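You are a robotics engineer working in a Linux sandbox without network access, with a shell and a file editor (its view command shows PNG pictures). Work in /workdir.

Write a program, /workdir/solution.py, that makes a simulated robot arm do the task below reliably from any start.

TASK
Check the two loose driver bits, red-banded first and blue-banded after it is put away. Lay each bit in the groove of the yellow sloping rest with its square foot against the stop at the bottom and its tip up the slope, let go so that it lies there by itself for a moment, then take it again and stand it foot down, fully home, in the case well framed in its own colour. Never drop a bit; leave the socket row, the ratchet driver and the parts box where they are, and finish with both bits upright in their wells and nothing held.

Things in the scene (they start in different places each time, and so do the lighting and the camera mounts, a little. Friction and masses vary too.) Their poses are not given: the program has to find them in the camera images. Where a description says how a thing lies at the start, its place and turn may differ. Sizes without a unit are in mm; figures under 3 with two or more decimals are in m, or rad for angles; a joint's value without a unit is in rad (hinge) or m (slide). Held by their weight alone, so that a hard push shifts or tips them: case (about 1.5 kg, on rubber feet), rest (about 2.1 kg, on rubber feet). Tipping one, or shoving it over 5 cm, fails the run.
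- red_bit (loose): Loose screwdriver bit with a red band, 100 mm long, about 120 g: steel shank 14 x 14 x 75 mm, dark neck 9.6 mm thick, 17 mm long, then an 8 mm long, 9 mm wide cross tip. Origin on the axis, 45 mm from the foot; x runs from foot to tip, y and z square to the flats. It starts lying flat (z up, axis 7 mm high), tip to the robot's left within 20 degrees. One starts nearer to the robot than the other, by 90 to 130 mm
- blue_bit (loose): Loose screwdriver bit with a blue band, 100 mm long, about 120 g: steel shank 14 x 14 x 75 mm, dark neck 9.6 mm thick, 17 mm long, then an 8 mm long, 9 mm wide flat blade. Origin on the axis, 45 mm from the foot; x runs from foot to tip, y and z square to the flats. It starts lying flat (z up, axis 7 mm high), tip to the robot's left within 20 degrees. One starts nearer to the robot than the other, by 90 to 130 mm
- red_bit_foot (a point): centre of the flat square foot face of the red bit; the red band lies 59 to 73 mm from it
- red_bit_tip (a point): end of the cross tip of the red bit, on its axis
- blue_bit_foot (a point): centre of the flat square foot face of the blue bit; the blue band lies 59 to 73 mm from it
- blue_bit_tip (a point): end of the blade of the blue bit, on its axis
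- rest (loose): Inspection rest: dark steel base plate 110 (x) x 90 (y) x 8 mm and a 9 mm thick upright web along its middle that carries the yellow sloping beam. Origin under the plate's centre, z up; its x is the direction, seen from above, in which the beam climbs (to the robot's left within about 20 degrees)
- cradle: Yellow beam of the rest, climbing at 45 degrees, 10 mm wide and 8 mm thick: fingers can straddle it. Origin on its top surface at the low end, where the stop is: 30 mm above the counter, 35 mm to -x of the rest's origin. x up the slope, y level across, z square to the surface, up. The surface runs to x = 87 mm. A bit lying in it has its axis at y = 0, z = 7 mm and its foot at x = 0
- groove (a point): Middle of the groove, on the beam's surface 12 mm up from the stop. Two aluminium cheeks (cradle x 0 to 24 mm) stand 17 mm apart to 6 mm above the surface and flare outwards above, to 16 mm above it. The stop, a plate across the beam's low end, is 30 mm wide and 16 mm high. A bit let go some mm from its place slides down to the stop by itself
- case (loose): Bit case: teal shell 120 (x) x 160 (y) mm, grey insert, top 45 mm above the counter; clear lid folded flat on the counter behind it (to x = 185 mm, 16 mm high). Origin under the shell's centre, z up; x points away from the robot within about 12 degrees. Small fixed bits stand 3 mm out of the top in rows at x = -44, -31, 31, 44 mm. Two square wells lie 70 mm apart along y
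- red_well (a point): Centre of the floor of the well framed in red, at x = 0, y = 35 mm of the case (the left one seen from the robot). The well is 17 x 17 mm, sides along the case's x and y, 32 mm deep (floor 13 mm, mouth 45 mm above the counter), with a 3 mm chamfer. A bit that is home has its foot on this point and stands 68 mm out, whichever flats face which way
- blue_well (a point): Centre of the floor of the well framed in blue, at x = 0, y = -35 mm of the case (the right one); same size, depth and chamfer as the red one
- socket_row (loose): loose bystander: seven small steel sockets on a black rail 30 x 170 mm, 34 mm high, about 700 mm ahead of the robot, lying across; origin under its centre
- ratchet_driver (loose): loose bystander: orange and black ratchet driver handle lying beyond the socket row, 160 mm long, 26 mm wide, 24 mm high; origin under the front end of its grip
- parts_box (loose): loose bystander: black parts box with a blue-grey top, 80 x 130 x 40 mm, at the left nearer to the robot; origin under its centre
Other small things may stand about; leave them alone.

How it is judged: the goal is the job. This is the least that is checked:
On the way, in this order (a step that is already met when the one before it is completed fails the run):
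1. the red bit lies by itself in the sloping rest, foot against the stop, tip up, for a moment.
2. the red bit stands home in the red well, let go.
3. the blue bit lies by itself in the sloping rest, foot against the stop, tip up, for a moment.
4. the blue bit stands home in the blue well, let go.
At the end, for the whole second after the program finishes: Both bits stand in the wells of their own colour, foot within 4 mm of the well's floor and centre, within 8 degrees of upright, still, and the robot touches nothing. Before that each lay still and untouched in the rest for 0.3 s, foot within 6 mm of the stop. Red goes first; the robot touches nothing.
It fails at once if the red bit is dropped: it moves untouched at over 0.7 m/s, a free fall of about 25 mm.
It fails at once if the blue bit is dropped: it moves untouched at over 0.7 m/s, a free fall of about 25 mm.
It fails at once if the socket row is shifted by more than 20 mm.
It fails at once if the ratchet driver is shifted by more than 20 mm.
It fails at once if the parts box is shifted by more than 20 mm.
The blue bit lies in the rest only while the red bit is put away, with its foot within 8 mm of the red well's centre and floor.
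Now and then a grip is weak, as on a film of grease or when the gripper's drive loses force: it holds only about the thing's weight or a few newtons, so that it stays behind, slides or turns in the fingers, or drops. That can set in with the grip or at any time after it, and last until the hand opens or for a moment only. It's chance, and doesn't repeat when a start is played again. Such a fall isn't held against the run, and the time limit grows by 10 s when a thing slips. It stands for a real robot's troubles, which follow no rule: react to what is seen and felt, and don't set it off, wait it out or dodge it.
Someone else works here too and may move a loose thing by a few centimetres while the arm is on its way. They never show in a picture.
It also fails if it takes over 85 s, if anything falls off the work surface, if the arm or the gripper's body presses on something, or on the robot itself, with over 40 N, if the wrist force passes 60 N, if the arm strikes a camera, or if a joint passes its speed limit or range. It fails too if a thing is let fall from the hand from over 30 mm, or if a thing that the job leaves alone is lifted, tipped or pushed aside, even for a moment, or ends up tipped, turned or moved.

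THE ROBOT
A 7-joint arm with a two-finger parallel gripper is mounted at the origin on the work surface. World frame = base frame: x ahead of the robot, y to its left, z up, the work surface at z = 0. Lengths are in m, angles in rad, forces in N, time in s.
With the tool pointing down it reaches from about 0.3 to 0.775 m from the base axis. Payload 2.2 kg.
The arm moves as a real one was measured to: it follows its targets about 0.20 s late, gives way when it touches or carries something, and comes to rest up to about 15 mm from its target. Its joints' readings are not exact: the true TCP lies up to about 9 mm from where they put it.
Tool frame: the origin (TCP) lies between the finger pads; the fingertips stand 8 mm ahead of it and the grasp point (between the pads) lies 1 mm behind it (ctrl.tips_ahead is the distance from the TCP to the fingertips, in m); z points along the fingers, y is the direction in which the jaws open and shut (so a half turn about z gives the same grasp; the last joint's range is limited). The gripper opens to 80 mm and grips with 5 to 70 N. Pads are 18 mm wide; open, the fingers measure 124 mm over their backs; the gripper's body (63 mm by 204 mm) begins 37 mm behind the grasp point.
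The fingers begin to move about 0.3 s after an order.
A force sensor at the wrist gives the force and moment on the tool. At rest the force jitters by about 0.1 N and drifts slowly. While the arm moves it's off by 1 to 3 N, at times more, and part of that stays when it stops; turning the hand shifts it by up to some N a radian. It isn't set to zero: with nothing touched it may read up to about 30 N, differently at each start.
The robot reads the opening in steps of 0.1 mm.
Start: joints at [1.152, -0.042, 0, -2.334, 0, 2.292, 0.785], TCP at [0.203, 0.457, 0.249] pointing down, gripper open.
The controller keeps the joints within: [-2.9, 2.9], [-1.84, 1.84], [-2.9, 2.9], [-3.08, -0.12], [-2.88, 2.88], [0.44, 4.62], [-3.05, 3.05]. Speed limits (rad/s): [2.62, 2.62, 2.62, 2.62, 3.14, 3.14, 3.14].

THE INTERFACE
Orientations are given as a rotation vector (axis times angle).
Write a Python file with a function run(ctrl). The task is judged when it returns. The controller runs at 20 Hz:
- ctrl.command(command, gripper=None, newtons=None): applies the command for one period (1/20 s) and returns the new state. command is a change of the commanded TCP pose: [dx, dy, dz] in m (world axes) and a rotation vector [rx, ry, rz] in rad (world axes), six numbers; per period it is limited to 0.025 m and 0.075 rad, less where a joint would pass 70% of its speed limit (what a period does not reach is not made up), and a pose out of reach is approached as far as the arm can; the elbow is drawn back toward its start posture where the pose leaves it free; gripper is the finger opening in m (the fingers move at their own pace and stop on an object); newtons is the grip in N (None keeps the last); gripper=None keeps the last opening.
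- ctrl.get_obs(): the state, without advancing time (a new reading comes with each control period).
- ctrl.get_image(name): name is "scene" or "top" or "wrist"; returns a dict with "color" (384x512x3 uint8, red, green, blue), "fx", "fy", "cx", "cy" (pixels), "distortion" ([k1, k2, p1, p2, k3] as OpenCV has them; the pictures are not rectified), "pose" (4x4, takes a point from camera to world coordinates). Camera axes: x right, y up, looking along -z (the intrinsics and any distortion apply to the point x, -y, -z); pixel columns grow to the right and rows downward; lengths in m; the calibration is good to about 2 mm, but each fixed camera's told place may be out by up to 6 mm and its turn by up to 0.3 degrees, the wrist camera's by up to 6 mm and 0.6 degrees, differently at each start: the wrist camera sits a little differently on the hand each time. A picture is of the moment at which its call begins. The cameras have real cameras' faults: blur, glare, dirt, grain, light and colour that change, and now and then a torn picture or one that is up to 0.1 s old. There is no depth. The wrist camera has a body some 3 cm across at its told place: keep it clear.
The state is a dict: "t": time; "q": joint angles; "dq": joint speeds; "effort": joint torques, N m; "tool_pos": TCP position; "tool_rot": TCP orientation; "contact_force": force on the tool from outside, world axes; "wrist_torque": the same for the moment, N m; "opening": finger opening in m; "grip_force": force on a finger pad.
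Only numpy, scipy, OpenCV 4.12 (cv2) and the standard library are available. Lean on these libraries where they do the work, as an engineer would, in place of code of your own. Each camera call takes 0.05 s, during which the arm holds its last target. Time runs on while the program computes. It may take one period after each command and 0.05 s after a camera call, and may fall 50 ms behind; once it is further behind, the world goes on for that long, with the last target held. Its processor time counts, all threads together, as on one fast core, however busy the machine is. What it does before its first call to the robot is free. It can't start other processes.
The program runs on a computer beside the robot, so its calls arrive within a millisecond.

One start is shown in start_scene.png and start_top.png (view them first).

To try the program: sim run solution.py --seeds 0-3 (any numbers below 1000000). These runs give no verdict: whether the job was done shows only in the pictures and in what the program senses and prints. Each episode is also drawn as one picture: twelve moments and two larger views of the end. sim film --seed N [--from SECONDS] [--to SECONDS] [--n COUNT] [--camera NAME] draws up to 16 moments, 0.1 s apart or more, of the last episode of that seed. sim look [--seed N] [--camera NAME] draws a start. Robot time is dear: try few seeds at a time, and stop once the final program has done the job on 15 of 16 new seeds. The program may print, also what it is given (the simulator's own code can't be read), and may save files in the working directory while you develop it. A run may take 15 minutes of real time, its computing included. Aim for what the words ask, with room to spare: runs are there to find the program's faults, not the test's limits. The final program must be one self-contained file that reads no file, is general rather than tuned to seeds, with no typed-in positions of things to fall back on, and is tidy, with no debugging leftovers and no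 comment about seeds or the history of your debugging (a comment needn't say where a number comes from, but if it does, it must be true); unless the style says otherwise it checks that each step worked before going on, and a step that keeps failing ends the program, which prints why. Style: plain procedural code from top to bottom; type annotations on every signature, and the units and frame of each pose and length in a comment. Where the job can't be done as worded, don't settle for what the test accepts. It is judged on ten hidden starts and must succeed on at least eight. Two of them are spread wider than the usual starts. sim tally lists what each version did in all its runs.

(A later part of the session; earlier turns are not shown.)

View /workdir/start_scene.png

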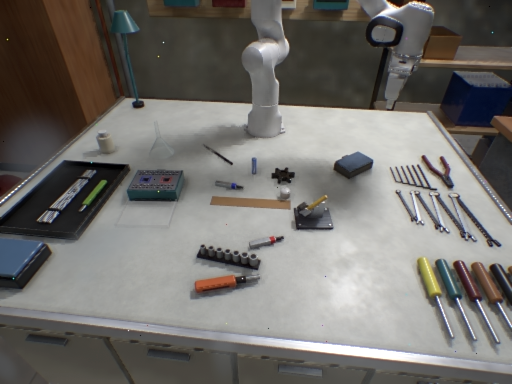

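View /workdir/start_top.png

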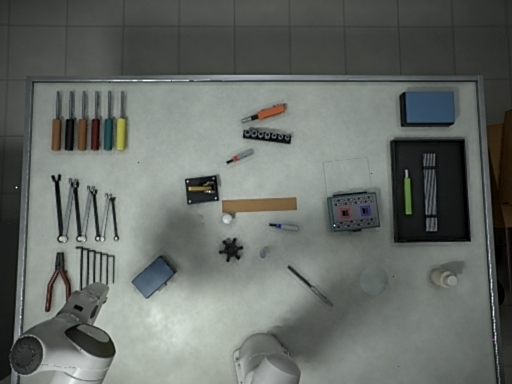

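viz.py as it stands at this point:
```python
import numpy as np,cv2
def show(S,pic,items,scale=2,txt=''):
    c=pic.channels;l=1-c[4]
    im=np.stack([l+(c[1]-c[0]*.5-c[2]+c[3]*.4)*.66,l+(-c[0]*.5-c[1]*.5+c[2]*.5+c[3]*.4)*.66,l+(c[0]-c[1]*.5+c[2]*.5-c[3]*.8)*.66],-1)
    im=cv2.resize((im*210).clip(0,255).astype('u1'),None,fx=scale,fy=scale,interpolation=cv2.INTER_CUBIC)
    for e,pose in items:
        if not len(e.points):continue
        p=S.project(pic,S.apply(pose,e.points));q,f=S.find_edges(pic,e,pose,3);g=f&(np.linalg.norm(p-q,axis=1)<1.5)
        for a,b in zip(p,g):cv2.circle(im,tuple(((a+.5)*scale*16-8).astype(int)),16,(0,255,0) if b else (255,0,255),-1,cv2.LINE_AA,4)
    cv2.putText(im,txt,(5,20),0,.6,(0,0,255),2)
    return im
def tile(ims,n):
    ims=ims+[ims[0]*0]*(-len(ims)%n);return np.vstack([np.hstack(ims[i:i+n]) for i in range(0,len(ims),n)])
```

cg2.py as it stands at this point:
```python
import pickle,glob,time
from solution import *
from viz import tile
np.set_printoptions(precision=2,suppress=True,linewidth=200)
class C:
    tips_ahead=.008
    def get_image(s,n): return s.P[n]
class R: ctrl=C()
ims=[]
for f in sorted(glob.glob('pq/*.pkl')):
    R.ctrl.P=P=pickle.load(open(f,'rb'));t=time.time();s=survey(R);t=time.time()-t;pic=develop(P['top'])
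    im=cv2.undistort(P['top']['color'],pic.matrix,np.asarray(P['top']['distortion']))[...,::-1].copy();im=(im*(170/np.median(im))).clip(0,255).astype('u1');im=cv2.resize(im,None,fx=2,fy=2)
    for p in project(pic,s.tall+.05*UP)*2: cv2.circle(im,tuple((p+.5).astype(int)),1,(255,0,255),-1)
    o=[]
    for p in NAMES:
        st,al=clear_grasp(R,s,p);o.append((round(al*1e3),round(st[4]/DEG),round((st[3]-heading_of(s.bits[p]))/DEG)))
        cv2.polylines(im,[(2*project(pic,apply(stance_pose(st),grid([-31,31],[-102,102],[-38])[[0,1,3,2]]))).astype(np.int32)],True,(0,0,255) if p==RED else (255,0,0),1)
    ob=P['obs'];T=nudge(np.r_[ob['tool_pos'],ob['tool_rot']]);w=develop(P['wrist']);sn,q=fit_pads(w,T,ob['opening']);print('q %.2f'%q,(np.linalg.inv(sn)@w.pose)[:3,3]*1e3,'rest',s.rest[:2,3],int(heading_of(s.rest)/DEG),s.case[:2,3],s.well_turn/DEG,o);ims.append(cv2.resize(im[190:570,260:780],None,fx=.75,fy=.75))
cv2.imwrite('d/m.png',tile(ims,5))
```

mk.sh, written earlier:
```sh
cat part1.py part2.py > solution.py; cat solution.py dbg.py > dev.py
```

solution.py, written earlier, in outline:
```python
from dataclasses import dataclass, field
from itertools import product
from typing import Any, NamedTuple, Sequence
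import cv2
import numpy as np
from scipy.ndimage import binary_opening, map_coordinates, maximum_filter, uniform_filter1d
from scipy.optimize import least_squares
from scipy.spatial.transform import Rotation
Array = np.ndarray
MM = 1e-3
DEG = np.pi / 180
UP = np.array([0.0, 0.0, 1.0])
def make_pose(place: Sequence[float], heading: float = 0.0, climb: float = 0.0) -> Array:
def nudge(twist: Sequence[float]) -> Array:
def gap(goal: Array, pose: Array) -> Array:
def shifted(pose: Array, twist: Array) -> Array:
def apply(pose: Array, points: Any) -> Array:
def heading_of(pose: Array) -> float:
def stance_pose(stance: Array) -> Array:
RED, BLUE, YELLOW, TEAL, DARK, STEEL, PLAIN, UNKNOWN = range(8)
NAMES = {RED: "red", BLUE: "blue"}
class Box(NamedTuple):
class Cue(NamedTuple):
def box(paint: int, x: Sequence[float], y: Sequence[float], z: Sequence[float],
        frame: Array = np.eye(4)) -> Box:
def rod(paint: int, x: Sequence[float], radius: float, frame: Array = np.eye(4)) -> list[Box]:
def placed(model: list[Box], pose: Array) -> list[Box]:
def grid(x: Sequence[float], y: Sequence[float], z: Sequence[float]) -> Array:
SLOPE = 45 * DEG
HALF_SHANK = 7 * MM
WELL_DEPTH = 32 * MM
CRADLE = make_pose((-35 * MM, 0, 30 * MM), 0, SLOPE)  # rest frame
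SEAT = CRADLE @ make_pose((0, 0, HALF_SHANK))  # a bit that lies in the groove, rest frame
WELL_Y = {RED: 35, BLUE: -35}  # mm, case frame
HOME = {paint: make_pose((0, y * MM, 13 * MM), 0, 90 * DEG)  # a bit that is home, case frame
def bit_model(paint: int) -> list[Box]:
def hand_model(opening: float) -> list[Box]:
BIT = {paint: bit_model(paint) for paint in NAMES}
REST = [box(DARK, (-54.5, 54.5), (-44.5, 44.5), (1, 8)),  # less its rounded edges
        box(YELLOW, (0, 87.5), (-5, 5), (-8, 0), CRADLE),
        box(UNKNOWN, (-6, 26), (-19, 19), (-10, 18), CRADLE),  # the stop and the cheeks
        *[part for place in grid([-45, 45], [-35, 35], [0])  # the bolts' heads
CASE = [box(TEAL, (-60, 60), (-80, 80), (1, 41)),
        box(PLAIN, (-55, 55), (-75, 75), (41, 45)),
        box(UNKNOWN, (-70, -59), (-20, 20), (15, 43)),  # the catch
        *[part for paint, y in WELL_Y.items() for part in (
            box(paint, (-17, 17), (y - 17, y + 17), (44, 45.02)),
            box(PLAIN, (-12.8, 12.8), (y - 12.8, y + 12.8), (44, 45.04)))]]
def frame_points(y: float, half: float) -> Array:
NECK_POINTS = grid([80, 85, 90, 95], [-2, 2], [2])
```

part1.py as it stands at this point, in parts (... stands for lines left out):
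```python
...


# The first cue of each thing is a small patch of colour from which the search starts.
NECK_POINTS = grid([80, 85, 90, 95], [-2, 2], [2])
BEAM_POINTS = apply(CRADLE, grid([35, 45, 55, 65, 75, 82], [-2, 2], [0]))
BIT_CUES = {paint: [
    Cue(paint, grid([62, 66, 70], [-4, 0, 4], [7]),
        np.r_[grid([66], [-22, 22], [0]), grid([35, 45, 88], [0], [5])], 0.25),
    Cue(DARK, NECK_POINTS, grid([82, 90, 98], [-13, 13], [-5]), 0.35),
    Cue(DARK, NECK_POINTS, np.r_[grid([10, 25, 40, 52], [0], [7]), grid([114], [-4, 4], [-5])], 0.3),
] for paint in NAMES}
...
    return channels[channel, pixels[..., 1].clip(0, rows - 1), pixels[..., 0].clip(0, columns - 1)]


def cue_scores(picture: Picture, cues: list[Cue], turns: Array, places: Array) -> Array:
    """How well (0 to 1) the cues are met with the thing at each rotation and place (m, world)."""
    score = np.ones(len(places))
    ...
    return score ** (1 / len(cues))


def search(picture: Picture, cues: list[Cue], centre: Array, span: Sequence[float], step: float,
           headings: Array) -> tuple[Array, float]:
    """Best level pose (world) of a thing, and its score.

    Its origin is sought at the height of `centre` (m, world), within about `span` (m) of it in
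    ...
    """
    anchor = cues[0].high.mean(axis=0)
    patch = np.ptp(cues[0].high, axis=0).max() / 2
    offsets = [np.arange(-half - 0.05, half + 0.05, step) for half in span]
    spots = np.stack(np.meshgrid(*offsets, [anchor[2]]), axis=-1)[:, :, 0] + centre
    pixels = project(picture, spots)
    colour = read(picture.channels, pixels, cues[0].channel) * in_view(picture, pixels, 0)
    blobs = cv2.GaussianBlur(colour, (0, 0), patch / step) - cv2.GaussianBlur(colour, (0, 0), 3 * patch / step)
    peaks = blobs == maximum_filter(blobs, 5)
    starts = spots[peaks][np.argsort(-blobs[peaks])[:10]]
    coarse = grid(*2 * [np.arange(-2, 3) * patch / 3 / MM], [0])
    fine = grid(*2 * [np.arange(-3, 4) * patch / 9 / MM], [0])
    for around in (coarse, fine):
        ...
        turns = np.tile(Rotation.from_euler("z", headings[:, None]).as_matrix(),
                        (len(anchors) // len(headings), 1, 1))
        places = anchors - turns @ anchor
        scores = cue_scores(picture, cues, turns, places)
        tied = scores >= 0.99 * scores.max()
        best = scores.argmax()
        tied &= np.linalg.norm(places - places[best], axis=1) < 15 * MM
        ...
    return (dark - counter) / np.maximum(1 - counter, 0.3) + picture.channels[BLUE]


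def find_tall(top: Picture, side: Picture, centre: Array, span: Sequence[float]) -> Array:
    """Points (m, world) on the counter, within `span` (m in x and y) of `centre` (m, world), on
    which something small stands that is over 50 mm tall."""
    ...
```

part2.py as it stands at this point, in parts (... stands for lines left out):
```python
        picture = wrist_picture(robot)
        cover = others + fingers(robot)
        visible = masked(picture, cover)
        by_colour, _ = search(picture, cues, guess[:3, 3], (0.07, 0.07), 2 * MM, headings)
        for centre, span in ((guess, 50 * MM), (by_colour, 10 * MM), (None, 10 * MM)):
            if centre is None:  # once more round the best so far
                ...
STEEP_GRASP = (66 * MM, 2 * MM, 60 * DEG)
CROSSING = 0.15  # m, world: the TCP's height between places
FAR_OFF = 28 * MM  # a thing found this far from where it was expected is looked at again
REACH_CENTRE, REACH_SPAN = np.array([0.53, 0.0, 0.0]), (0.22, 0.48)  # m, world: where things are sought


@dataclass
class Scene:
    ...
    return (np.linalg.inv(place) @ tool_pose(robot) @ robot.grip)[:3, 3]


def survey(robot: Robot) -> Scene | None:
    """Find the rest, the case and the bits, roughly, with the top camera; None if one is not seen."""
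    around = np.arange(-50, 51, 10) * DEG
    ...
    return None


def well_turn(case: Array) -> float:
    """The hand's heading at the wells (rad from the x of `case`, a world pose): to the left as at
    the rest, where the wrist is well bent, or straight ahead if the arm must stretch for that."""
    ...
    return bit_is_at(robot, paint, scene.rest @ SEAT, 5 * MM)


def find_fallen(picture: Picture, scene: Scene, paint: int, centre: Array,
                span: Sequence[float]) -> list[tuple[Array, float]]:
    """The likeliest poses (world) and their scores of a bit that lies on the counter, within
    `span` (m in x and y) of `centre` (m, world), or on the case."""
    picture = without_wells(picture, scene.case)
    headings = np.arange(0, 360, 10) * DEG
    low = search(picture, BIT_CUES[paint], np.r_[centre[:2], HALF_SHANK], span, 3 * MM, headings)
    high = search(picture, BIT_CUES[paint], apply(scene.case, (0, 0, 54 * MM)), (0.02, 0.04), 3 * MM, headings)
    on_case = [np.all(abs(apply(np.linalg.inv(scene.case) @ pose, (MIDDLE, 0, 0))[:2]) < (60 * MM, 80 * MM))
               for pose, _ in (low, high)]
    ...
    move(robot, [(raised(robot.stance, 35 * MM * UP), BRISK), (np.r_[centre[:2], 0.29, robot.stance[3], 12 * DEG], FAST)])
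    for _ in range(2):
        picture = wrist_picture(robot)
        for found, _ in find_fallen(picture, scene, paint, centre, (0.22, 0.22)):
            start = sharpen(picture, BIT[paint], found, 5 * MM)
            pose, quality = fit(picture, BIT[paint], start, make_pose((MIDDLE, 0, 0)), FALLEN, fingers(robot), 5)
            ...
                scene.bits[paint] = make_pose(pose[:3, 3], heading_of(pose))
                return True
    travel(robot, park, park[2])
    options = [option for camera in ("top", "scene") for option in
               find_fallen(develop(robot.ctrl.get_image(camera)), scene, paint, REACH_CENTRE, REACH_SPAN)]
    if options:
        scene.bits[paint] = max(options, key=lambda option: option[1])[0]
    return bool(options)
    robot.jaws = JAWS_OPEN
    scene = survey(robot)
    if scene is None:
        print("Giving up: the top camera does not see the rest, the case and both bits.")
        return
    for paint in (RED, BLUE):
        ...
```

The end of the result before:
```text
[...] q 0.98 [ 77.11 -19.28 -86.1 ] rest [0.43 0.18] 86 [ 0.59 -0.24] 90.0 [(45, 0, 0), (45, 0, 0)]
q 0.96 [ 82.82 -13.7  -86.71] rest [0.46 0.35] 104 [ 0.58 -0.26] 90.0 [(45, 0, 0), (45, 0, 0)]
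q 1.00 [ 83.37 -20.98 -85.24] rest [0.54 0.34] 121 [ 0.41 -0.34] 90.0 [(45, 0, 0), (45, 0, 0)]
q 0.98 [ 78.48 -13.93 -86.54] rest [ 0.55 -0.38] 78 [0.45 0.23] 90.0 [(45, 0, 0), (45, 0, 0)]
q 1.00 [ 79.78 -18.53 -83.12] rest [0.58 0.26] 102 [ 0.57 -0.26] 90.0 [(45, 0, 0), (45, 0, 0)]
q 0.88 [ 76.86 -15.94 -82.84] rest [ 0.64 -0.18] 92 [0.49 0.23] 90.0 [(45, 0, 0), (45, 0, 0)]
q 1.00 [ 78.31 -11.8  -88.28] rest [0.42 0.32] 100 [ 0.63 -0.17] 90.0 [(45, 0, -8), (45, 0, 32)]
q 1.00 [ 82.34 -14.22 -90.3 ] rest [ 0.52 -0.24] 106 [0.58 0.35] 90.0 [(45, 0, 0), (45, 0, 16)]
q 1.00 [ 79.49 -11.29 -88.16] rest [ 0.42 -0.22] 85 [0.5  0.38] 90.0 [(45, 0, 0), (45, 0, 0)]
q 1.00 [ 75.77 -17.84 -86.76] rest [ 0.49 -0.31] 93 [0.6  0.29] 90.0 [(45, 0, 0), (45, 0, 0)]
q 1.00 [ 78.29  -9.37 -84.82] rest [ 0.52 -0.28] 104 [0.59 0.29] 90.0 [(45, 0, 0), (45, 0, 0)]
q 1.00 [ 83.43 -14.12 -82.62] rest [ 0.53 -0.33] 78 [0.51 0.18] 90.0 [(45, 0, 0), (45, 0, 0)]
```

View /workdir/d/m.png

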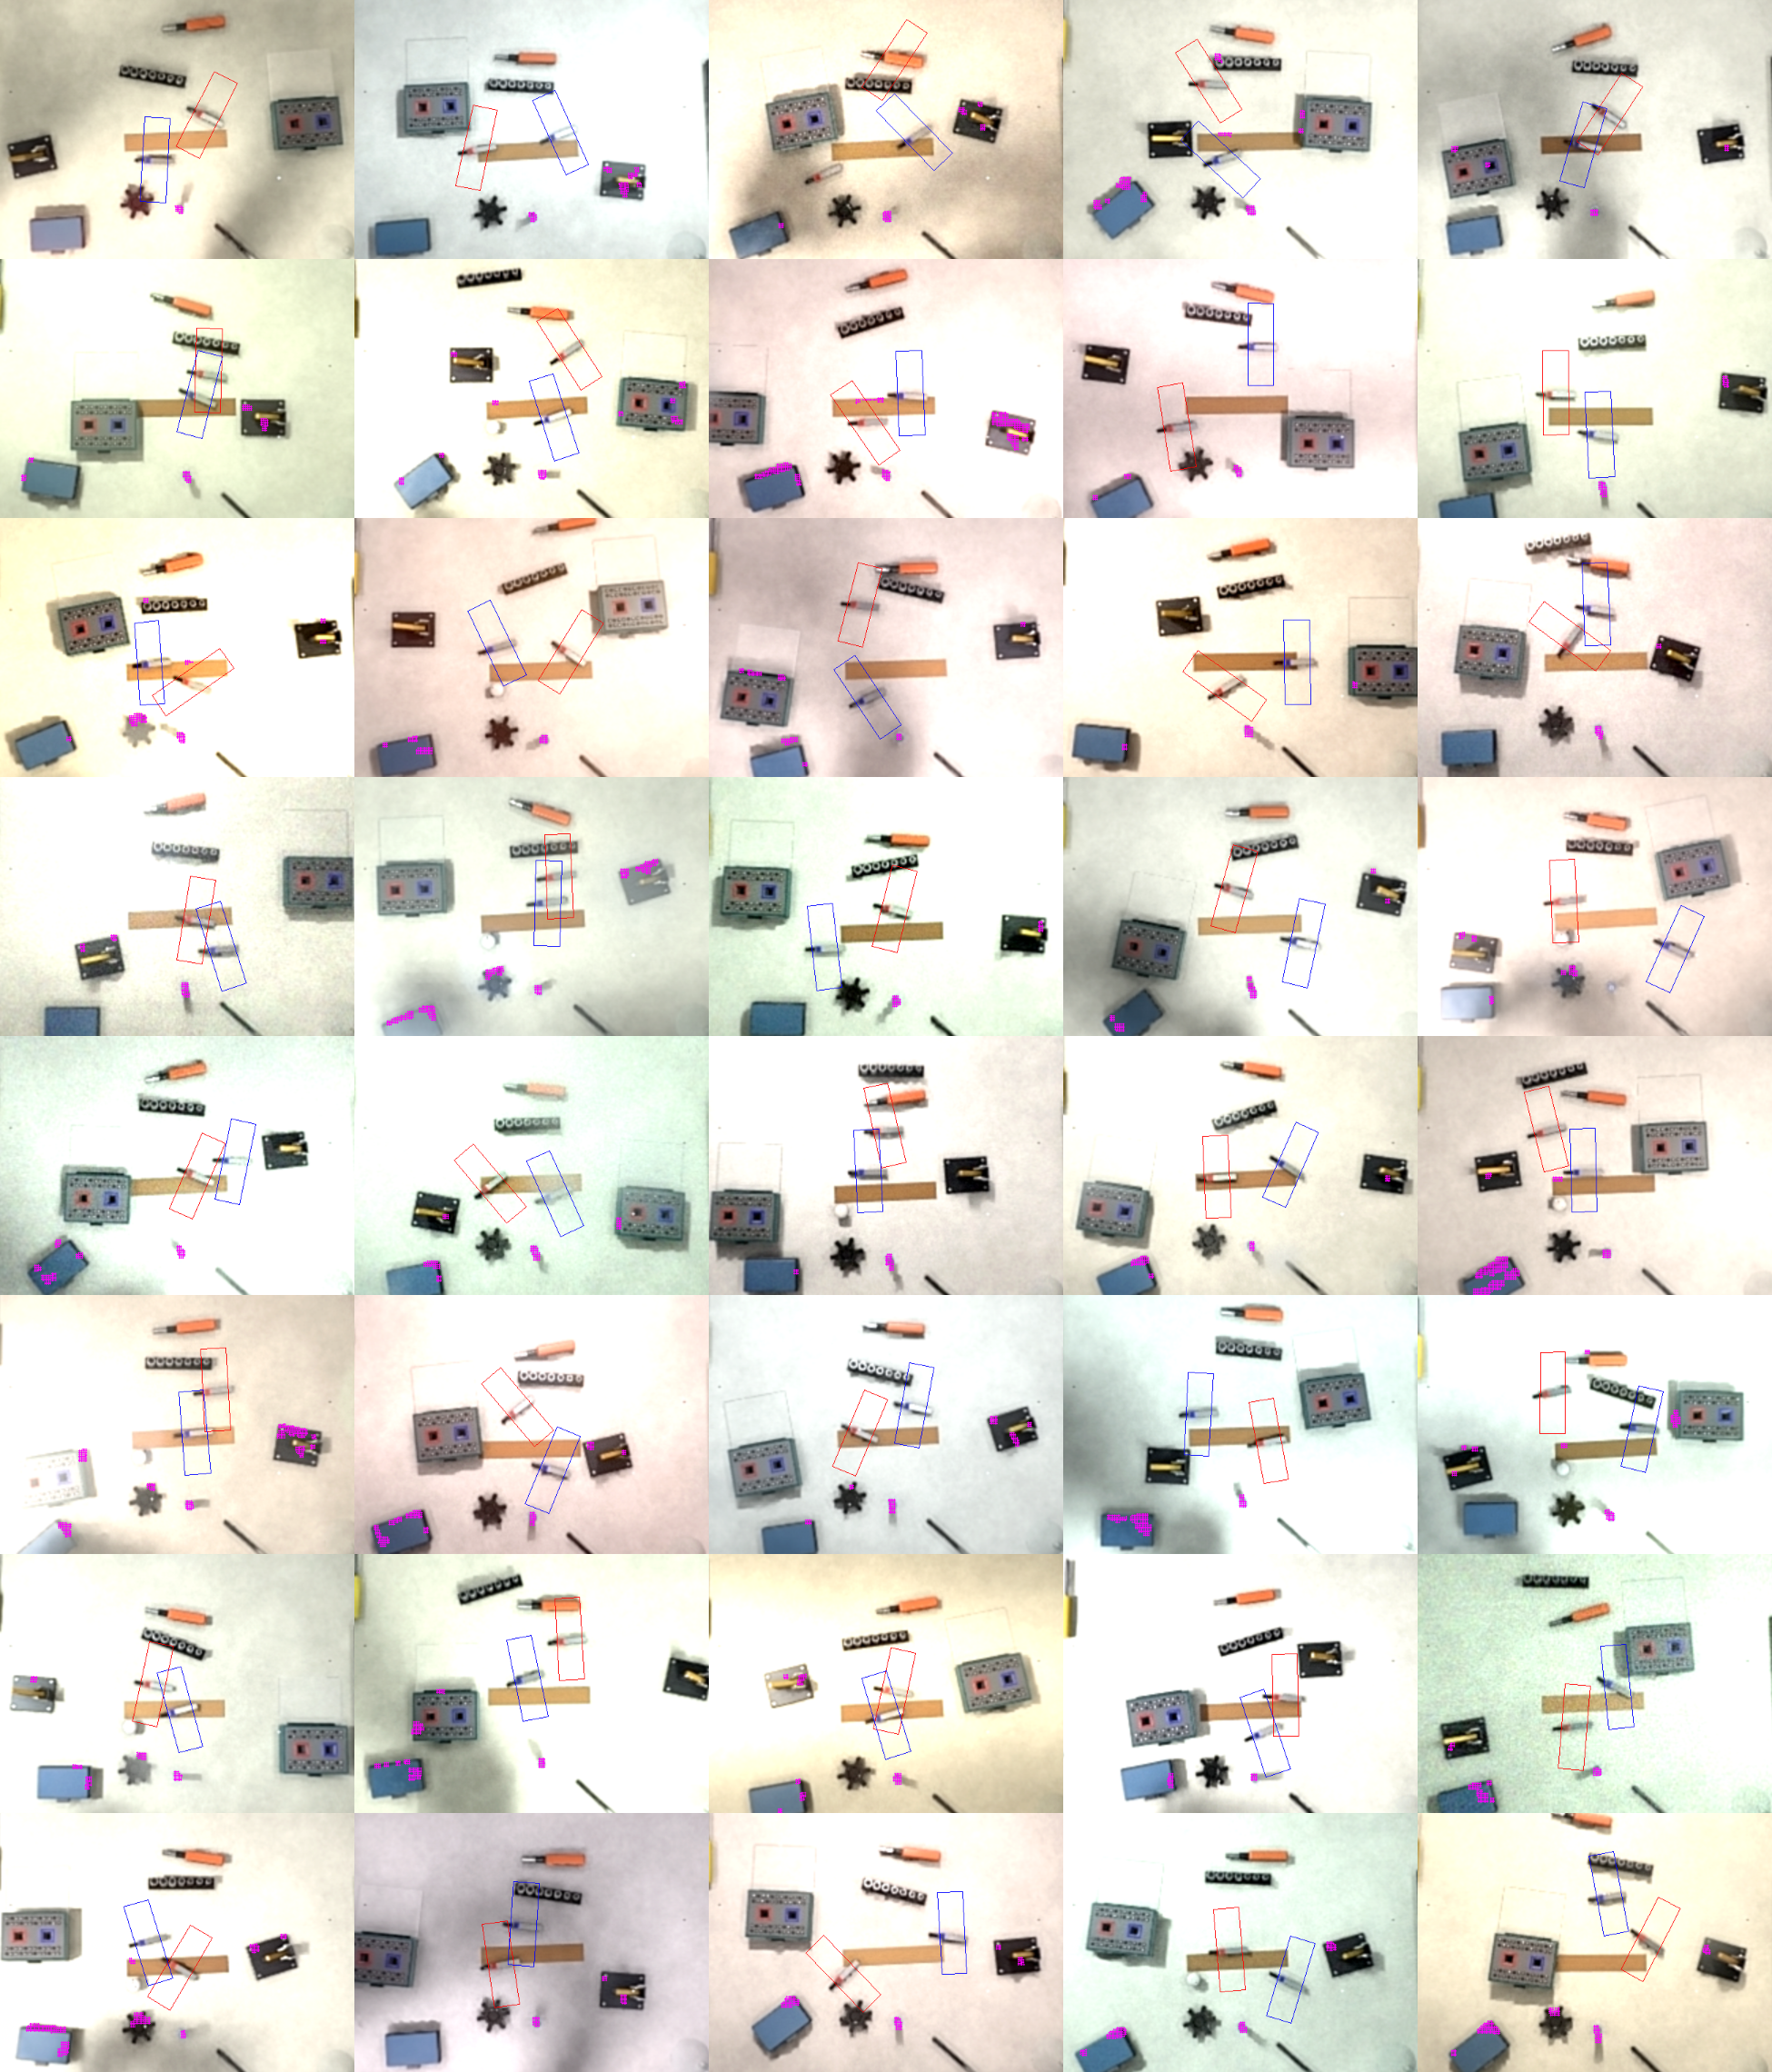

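```bash
cd /workdir && python3 - <<'E'
s=open('part1.py').read()
s=s.replace('''    Cue(paint, grid([62, 66, 70], [-4, 0, 4], [7]),
        np.r_[grid([66], [-22, 22], [0]), grid([35, 45, 88], [0], [5])], 0.25),
''','''    Cue(paint, BAND_POINTS, np.r_[grid([66], [-22, 22], [0]), grid([88], [0], [5])], 0.25),
    Cue(paint, BAND_POINTS, grid([25, 35, 45], [-3, 3], [7]), 0.25),
''').replace("NECK_POINTS = grid","BAND_POINTS = grid([62, 66, 70], [-4, 0, 4], [7])\nNECK_POINTS = grid")
s=s.replace('def search(picture: Picture, cues','def search(pictures: list[Picture], cues').replace('"""Best level pose (world) of a thing, and its score.','"""Best level pose (world) of a thing by its cues in all the pictures, and its score.')
a=s.index('    pixels = project(picture, spots)\n    colour');b=s.index('    coarse = grid(')
s=s[:a]+'''    starts = []
    for picture in pictures:
        pixels = project(picture, spots)
        colour = read(picture.channels, pixels, cues[0].channel) * in_view(picture, pixels, 0)
        blobs = cv2.GaussianBlur(colour, (0, 0), patch / step) - cv2.GaussianBlur(colour, (0, 0), 3 * patch / step)
        peaks = blobs == maximum_filter(blobs, 5)
        starts.append(spots[peaks][np.argsort(-blobs[peaks])[:10]])
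    starts = np.concatenate(starts)
'''+s[b:]
s=s.replace("        scores = cue_scores(picture, cues, turns, places)\n","        scores = np.mean([cue_scores(picture, cues, turns, places) for picture in pictures], axis=0)\n")
a=s.index('def find_tall(');b=s.index('def cast(')
s=s[:a]+'''def seen_at(picture: Picture, image: Array, points: Array) -> Array:
    """Values of an image made from the picture, at points (m, world)."""
    return read(image[None], project(picture, points), 0).astype(np.float32)


def registered(side: Picture, top: Picture, spots: Array) -> Picture:
    """The picture `side` with its camera moved so that what lies flat on the grid `spots` (m,
    world) is where the picture `top` has it."""
    sides, tops = (seen_at(picture, standing_out(picture), spots + 3 * MM * UP).clip(0, 0.4) for picture in (side, top))
    column, row = cv2.minMaxLoc(cv2.matchTemplate(sides, tops[5:-5, 5:-5], cv2.TM_CCOEFF_NORMED))[3]
    return side._replace(pose=make_pose(spots[5, 5] - spots[row, column]) @ side.pose)


def find_tall(top: Picture, side: Picture, spots: Array) -> Array:
    """The points of the grid `spots` (m, world) on which something small stands that is over
    50 mm tall, from a picture from above and one from the side."""
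    from_top, from_side = standing_out(top), standing_out(side)
    signs = [seen_at(side, from_side, spots + height * MM * UP) for height in range(12, 56, 6)]
    signs.append(1.4 * seen_at(top, from_top, spots + 40 * MM * UP))
    # What the side view shows at some height must not be a low thing that lies further back.
    eye, upper = side.pose[:3, 3], spots + 46 * MM * UP
    behind = eye + (upper - eye) * eye[2] / (eye[2] - 40 * MM)
    signs.append(seen_at(side, from_side, upper) - seen_at(top, maximum_filter(from_top, 3), behind) + 0.1)
    return spots[binary_opening(np.min(signs, axis=0) > 0.17, np.ones((3, 3)))]


'''+s[b:]
s=s.replace('''    offsets = [np.arange(-half - 0.05, half + 0.05, step) for half in span]
    spots = np.stack(np.meshgrid(*offsets, [anchor[2]]), axis=-1)[:, :, 0] + centre
''','''    spots = level_grid(centre + anchor[2] * UP, np.add(span, 0.05), step)
''')
s=s.replace('''def cue_scores(''','''def level_grid(centre: Array, span: Sequence[float], step: float) -> Array:
    """Rows of points (m, world) `step` (m) apart, within `span` (m in x and y) of `centre` (m, world)."""
    return np.stack(np.meshgrid(*[np.arange(-half, half, step) for half in span], [0]), axis=-1)[:, :, 0] + centre


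def cue_scores(''')
open('part1.py','w').write(s)
s=open('part2.py').read()
a=s.index('def survey(');b=s.index('def well_turn(')
s=s[:a]+'''def fixed_pictures(robot: Robot) -> list[Picture]:
    """A picture of the top camera and one of the scene camera, brought into agreement."""
    top, side = (develop(robot.ctrl.get_image(name)) for name in ("top", "scene"))
    return [top, registered(side, top, COUNTER)]


def survey(robot: Robot) -> Scene | None:
    """Find the rest, the case and the bits, roughly, with the fixed cameras; None if one is not seen."""
    around = np.arange(-40, 41, 10) * DEG
    for _ in range(4):
        pictures = fixed_pictures(robot)
        rest, rest_score = search(pictures, REST_CUES, REACH_CENTRE, REACH_SPAN, 4 * MM, 90 * DEG + around)
        case, case_score = search(pictures, CASE_CUES, REACH_CENTRE, REACH_SPAN, 4 * MM, around)
        tall = find_tall(*pictures, COUNTER)
        pictures = [without_wells(picture, case) for picture in pictures]
        (red, red_score), (blue, blue_score) = (
            search(pictures, BIT_CUES[paint], REACH_CENTRE + HALF_SHANK * UP, REACH_SPAN, 4 * MM,
                   90 * DEG + 1.5 * around) for paint in (RED, BLUE))
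        for bit in (red, blue):  # a bit and a mark on the counter beside it can add up to something tall
            tall = tall[np.linalg.norm(tall - apply(bit, (MIDDLE, 0, 0)), axis=1) > 55 * MM]
        if min(rest_score, case_score, red_score, blue_score) > 0.3:
            return Scene(rest, case, {RED: red, BLUE: blue}, tall, well_turn(case))
    return None


'''+s[b:]
s=s.replace("where things are sought\n","where things are sought\nCOUNTER = level_grid(REACH_CENTRE, (0.28, 0.4), 4 * MM)  # m, world\n")
s=s.replace("search(picture, cues, guess","search([picture], cues, guess")
s=s.replace("def find_fallen(picture: Picture,","def find_fallen(pictures: list[Picture],").replace("    picture = without_wells(picture, scene.case)\n","    pictures = [without_wells(picture, scene.case) for picture in pictures]\n").replace("= search(picture, BIT_CUES[paint]","= search(pictures, BIT_CUES[paint]").replace("in find_fallen(picture, scene","in find_fallen([picture], scene")
s=s.replace('''    options = [option for camera in ("top", "scene") for option in
               find_fallen(develop(robot.ctrl.get_image(camera)), scene, paint, REACH_CENTRE, REACH_SPAN)]
''','''    options = find_fallen(fixed_pictures(robot), scene, paint, REACH_CENTRE, REACH_SPAN)
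''').replace("the top camera does not see","the fixed cameras do not see")
open('part2.py','w').write(s)
E
sh mk.sh; cat > cg2.py <<'E'
import pickle,glob,time,sys
from solution import *
import solution as S
from viz import tile
np.set_printoptions(precision=2,suppress=True,linewidth=200)
class C:
    tips_ahead=.008
    def get_image(s,n): return s.P[n]
class R: ctrl=C()
sc0=S.search;sc=[]
def s2(pics,cues,*a):
    r=sc0(pics,cues,*a);T=r[0];an=cues[0].high.mean(0)
    P=[]
    for p in pics:
        ch=p.channels.copy();cv2.circle(ch[cues[0].channel],tuple(project(p,apply(T,an)).astype(int)),16,0,-1);P.append(p._replace(channels=ch))
    sc.append('%.2f/%.2f'%(r[1],sc0(P,cues,*a)[1]));return r
S.search=s2
ims=[]
for f in sorted(glob.glob('pq/*.pkl'))+sorted(glob.glob('pp/*.pkl')):
    R.ctrl.P=P=pickle.load(open(f,'rb'));sc.clear();s=survey(R);pic=develop(P['top'])
    im=cv2.undistort(P['top']['color'],pic.matrix,np.asarray(P['top']['distortion']))[...,::-1].copy();im=(im*(150/np.median(im))).clip(0,255).astype('u1');im=cv2.resize(im,None,fx=2,fy=2)
    for p in project(pic,s.tall+.05*UP)*2: cv2.circle(im,tuple((p+.5).astype(int)),1,(255,0,255),-1)
    o=[]
    def poly(T,p,c):cv2.polylines(im,[(2*project(pic,apply(T,p[[0,1,3,2]]))).astype(np.int32)],True,c,2)
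    poly(s.rest,grid([-55,55],[-45,45],[8]),(0,255,0));poly(s.case,grid([-60,60],[-80,80],[45]),(0,255,0))
    for p in NAMES:
        st,al=clear_grasp(R,s,p);o.append(round((st[3]-heading_of(s.bits[p]))/DEG));poly(s.bits[p],grid([-5,105],[-16,16],[0]),(0,0,255) if p==RED else (255,0,0))
    print(len(ims)+1,*sc,o,[int(heading_of(T)/DEG) for T in (s.rest,s.case,*s.bits.values())],'post',(np.linalg.norm(s.tall[:,:2]-(.345,-.025),axis=1)<.03).sum());ims.append(cv2.resize(im[200:560,230:810],None,fx=.57,fy=.57,interpolation=cv2.INTER_AREA))
cv2.imwrite('d/m.png',tile(ims,6))
E
OMP_NUM_THREADS=1 python3 cg2.py
```

View /workdir/d/m.png

```text
1 0.48/0.23 0.54/0.14 0.75/0.63 0.74/0.40 [0, 0] [104, 5, 59, 77] post 14
2 0.55/0.21 0.60/0.12 0.74/0.65 0.71/0.49 [-24, 0] [76, 1, 101, 112] post 27
3 0.56/0.33 0.50/0.11 0.66/0.65 0.70/0.42 [32, 0] [74, 11, 106, 120] post 31
4 0.69/0.27 0.56/0.13 0.76/0.65 0.74/0.52 [24, 32] [95, -1, 89, 106] post 30
5 0.55/0.19 0.56/0.13 0.74/0.64 0.65/0.38 [0, 0] [101, 11, 56, 68] post 18
6 0.56/0.30 0.59/0.10 0.74/0.65 0.72/0.36 [0, 0] [88, 0, 77, 70] post 22
7 0.66/0.29 0.60/0.15 0.75/0.68 0.75/0.48 [0, 0] [88, -6, 119, 97] post 29
8 0.55/0.28 0.55/0.13 0.74/0.54 0.72/0.49 [32, 0] [81, 0, 89, 90] post 28
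9 0.66/0.30 0.52/0.11 0.73/0.61 0.72/0.47 [0, 0] [84, 0, 101, 88] post 31
10 0.62/0.23 0.59/0.10 0.72/0.62 0.72/0.47 [0, 0] [82, 9, 95, 88] post 31
11 0.56/0.21 0.62/0.12 0.73/0.65 0.74/0.47 [-32, 0] [104, 11, 63, 92] post 34
12 0.66/0.20 0.53/0.11 0.72/0.41 0.69/0.46 [8, 0] [88, 4, 58, 101] post 23
13 0.59/0.30 0.57/0.17 0.72/0.60 0.69/0.34 [0, 8] [95, -8, 86, 114] post 12
14 0.66/0.34 0.52/0.12 0.74/0.64 0.67/0.44 [24, 0] [97, 1, 127, 89] post 34
15 0.66/0.28 0.62/0.09 0.74/0.64 0.75/0.44 [0, 0] [72, -4, 146, 87] post 23
16 0.65/0.17 0.53/0.20 0.68/0.64 0.71/0.42 [0, 0] [101, -2, 75, 101] post 22
17 0.39/0.22 0.58/0.14 0.74/0.65 0.72/0.42 [0, 0] [109, 0, 87, 92] post 20
18 0.67/0.34 0.61/0.10 0.76/0.66 0.72/0.45 [0, 0] [83, -2, 76, 95] post 20
19 0.52/0.21 0.48/0.09 0.74/0.59 0.70/0.45 [0, 0] [72, -9, 71, 75] post 24
20 0.59/0.22 0.59/0.09 0.74/0.60 0.72/0.35 [0, 0] [83, 8, 94, 59] post 0
21 0.54/0.21 0.58/0.20 0.76/0.62 0.74/0.45 [0, 0] [92, -3, 65, 81] post 35
22 0.60/0.07 0.50/0.14 0.70/0.58 0.64/0.39 [0, 0] [82, -3, 131, 116] post 41
23 0.64/0.30 0.59/0.13 0.75/0.67 0.75/0.44 [0, 0] [92, -1, 97, 92] post 29
24 0.59/0.22 0.52/0.14 0.69/0.66 0.73/0.39 [0, 0] [81, -8, 89, 56] post 24
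25 0.64/0.26 0.57/0.10 0.74/0.65 0.72/0.43 [0, 0] [98, 2, 93, 92] post 25
26 0.49/0.25 0.40/0.14 0.76/0.66 0.71/0.45 [0, 0] [86, 4, 92, 91] post 36
27 0.59/0.32 0.59/0.14 0.72/0.61 0.72/0.45 [0, 24] [105, 6, 123, 72] post 32
28 0.63/0.26 0.56/0.12 0.73/0.64 0.73/0.45 [0, 0] [106, 9, 62, 75] post 30
29 0.57/0.19 0.53/0.10 0.66/0.39 0.71/0.47 [0, 0] [88, 7, 101, 91] post 27
30 0.63/0.26 0.48/0.12 0.74/0.64 0.73/0.42 [0, 0] [103, -3, 90, 76] post 29
31 0.57/0.27 0.49/0.19 0.75/0.67 0.71/0.40 [0, 0] [87, 0, 76, 103] post 26
32 0.50/0.22 0.51/0.12 0.73/0.65 0.71/0.44 [0, 0] [87, 3, 93, 106] post 22
33 0.65/0.25 0.62/0.14 0.77/0.68 0.72/0.45 [0, 0] [103, 10, 73, 102] post 32
34 0.55/0.27 0.57/0.13 0.73/0.65 0.72/0.47 [0, 0] [97, 11, 85, 104] post 19
35 0.66/0.30 0.59/0.12 0.73/0.67 0.73/0.47 [0, 32] [99, 3, 90, 65] post 28
36 0.53/0.25 0.59/0.10 0.75/0.64 0.75/0.37 [0, 16] [111, 0, 51, 91] post 23
37 0.49/0.23 0.42/0.12 0.71/0.62 0.68/0.37 [0, 0] [75, -7, 101, 80] post 22
38 0.58/0.30 0.60/0.10 0.73/0.63 0.74/0.46 [0, 0] [94, -3, 132, 75] post 20
39 0.61/0.32 0.60/0.10 0.70/0.68 0.71/0.40 [0, 0] [106, -7, 91, 61] post 30
40 0.58/0.28 0.60/0.14 0.75/0.29 0.74/0.44 [0, 0] [76, -5, 61, 105] post 36
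41 0.58/0.25 0.55/0.13 0.71/0.65 0.73/0.42 [0, 0] [85, 1, 44, 75] post 24
42 0.60/0.23 0.56/0.12 0.69/0.58 0.66/0.27 [0, 0] [75, 0, 93, 92] post 8
43 0.64/0.23 0.60/0.15 0.74/0.66 0.73/0.45 [0, 0] [75, -1, 62, 88] post 29
44 0.66/0.22 0.58/0.11 0.75/0.64 0.71/0.47 [24, 32] [85, 9, 90, 107] post 23
45 0.64/0.24 0.61/0.21 0.71/0.64 0.70/0.30 [24, 0] [95, 7, 58, 104] post 38
46 0.65/0.26 0.52/0.12 0.71/0.63 0.72/0.36 [0, 0] [91, 11, 82, 85] post 38
47 0.68/0.31 0.62/0.14 0.76/0.63 0.73/0.46 [0, 0] [76, 2, 92, 72] post 25
48 0.57/0.25 0.55/0.10 0.72/0.63 0.72/0.44 [0, 0] [79, -7, 91, 41] post 27
49 0.64/0.29 0.57/0.08 0.74/0.46 0.76/0.43 [0, 0] [90, -6, 77, 56] post 19
50 0.61/0.23 0.60/0.10 0.73/0.63 0.75/0.47 [0, 0] [86, 6, 82, 92] post 31
51 0.50/0.20 0.52/0.07 0.71/0.63 0.63/0.38 [0, 16] [82, -8, 104, 116] post 6
52 0.65/0.32 0.63/0.10 0.74/0.65 0.72/0.50 [0, 0] [80, -6, 59, 76] post 29
53 0.67/0.21 0.57/0.20 0.76/0.55 0.71/0.45 [0, 0] [84, -6, 115, 102] post 22
54 0.59/0.24 0.61/0.08 0.75/0.68 0.77/0.49 [0, 0] [81, 10, 120, 59] post 23
55 0.50/0.25 0.53/0.14 0.69/0.63 0.67/0.39 [0, 0] [86, -2, 107, 117] post 26
56 0.61/0.08 0.58/0.09 0.71/0.68 0.74/0.45 [0, 0] [97, -8, 121, 107] post 32
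57 0.67/0.29 0.54/0.17 0.77/0.64 0.76/0.49 [0, 0] [89, -5, 106, 84] post 31
58 0.61/0.25 0.60/0.10 0.71/0.65 0.72/0.44 [0, 0] [84, 4, 89, 105] post 17
59 0.65/0.35 0.60/0.12 0.73/0.65 0.74/0.48 [32, 0] [95, 10, 102, 101] post 32
60 0.58/0.27 0.49/0.09 0.73/0.66 0.76/0.36 [0, 0] [81, 2, 94, 106] post 48
```

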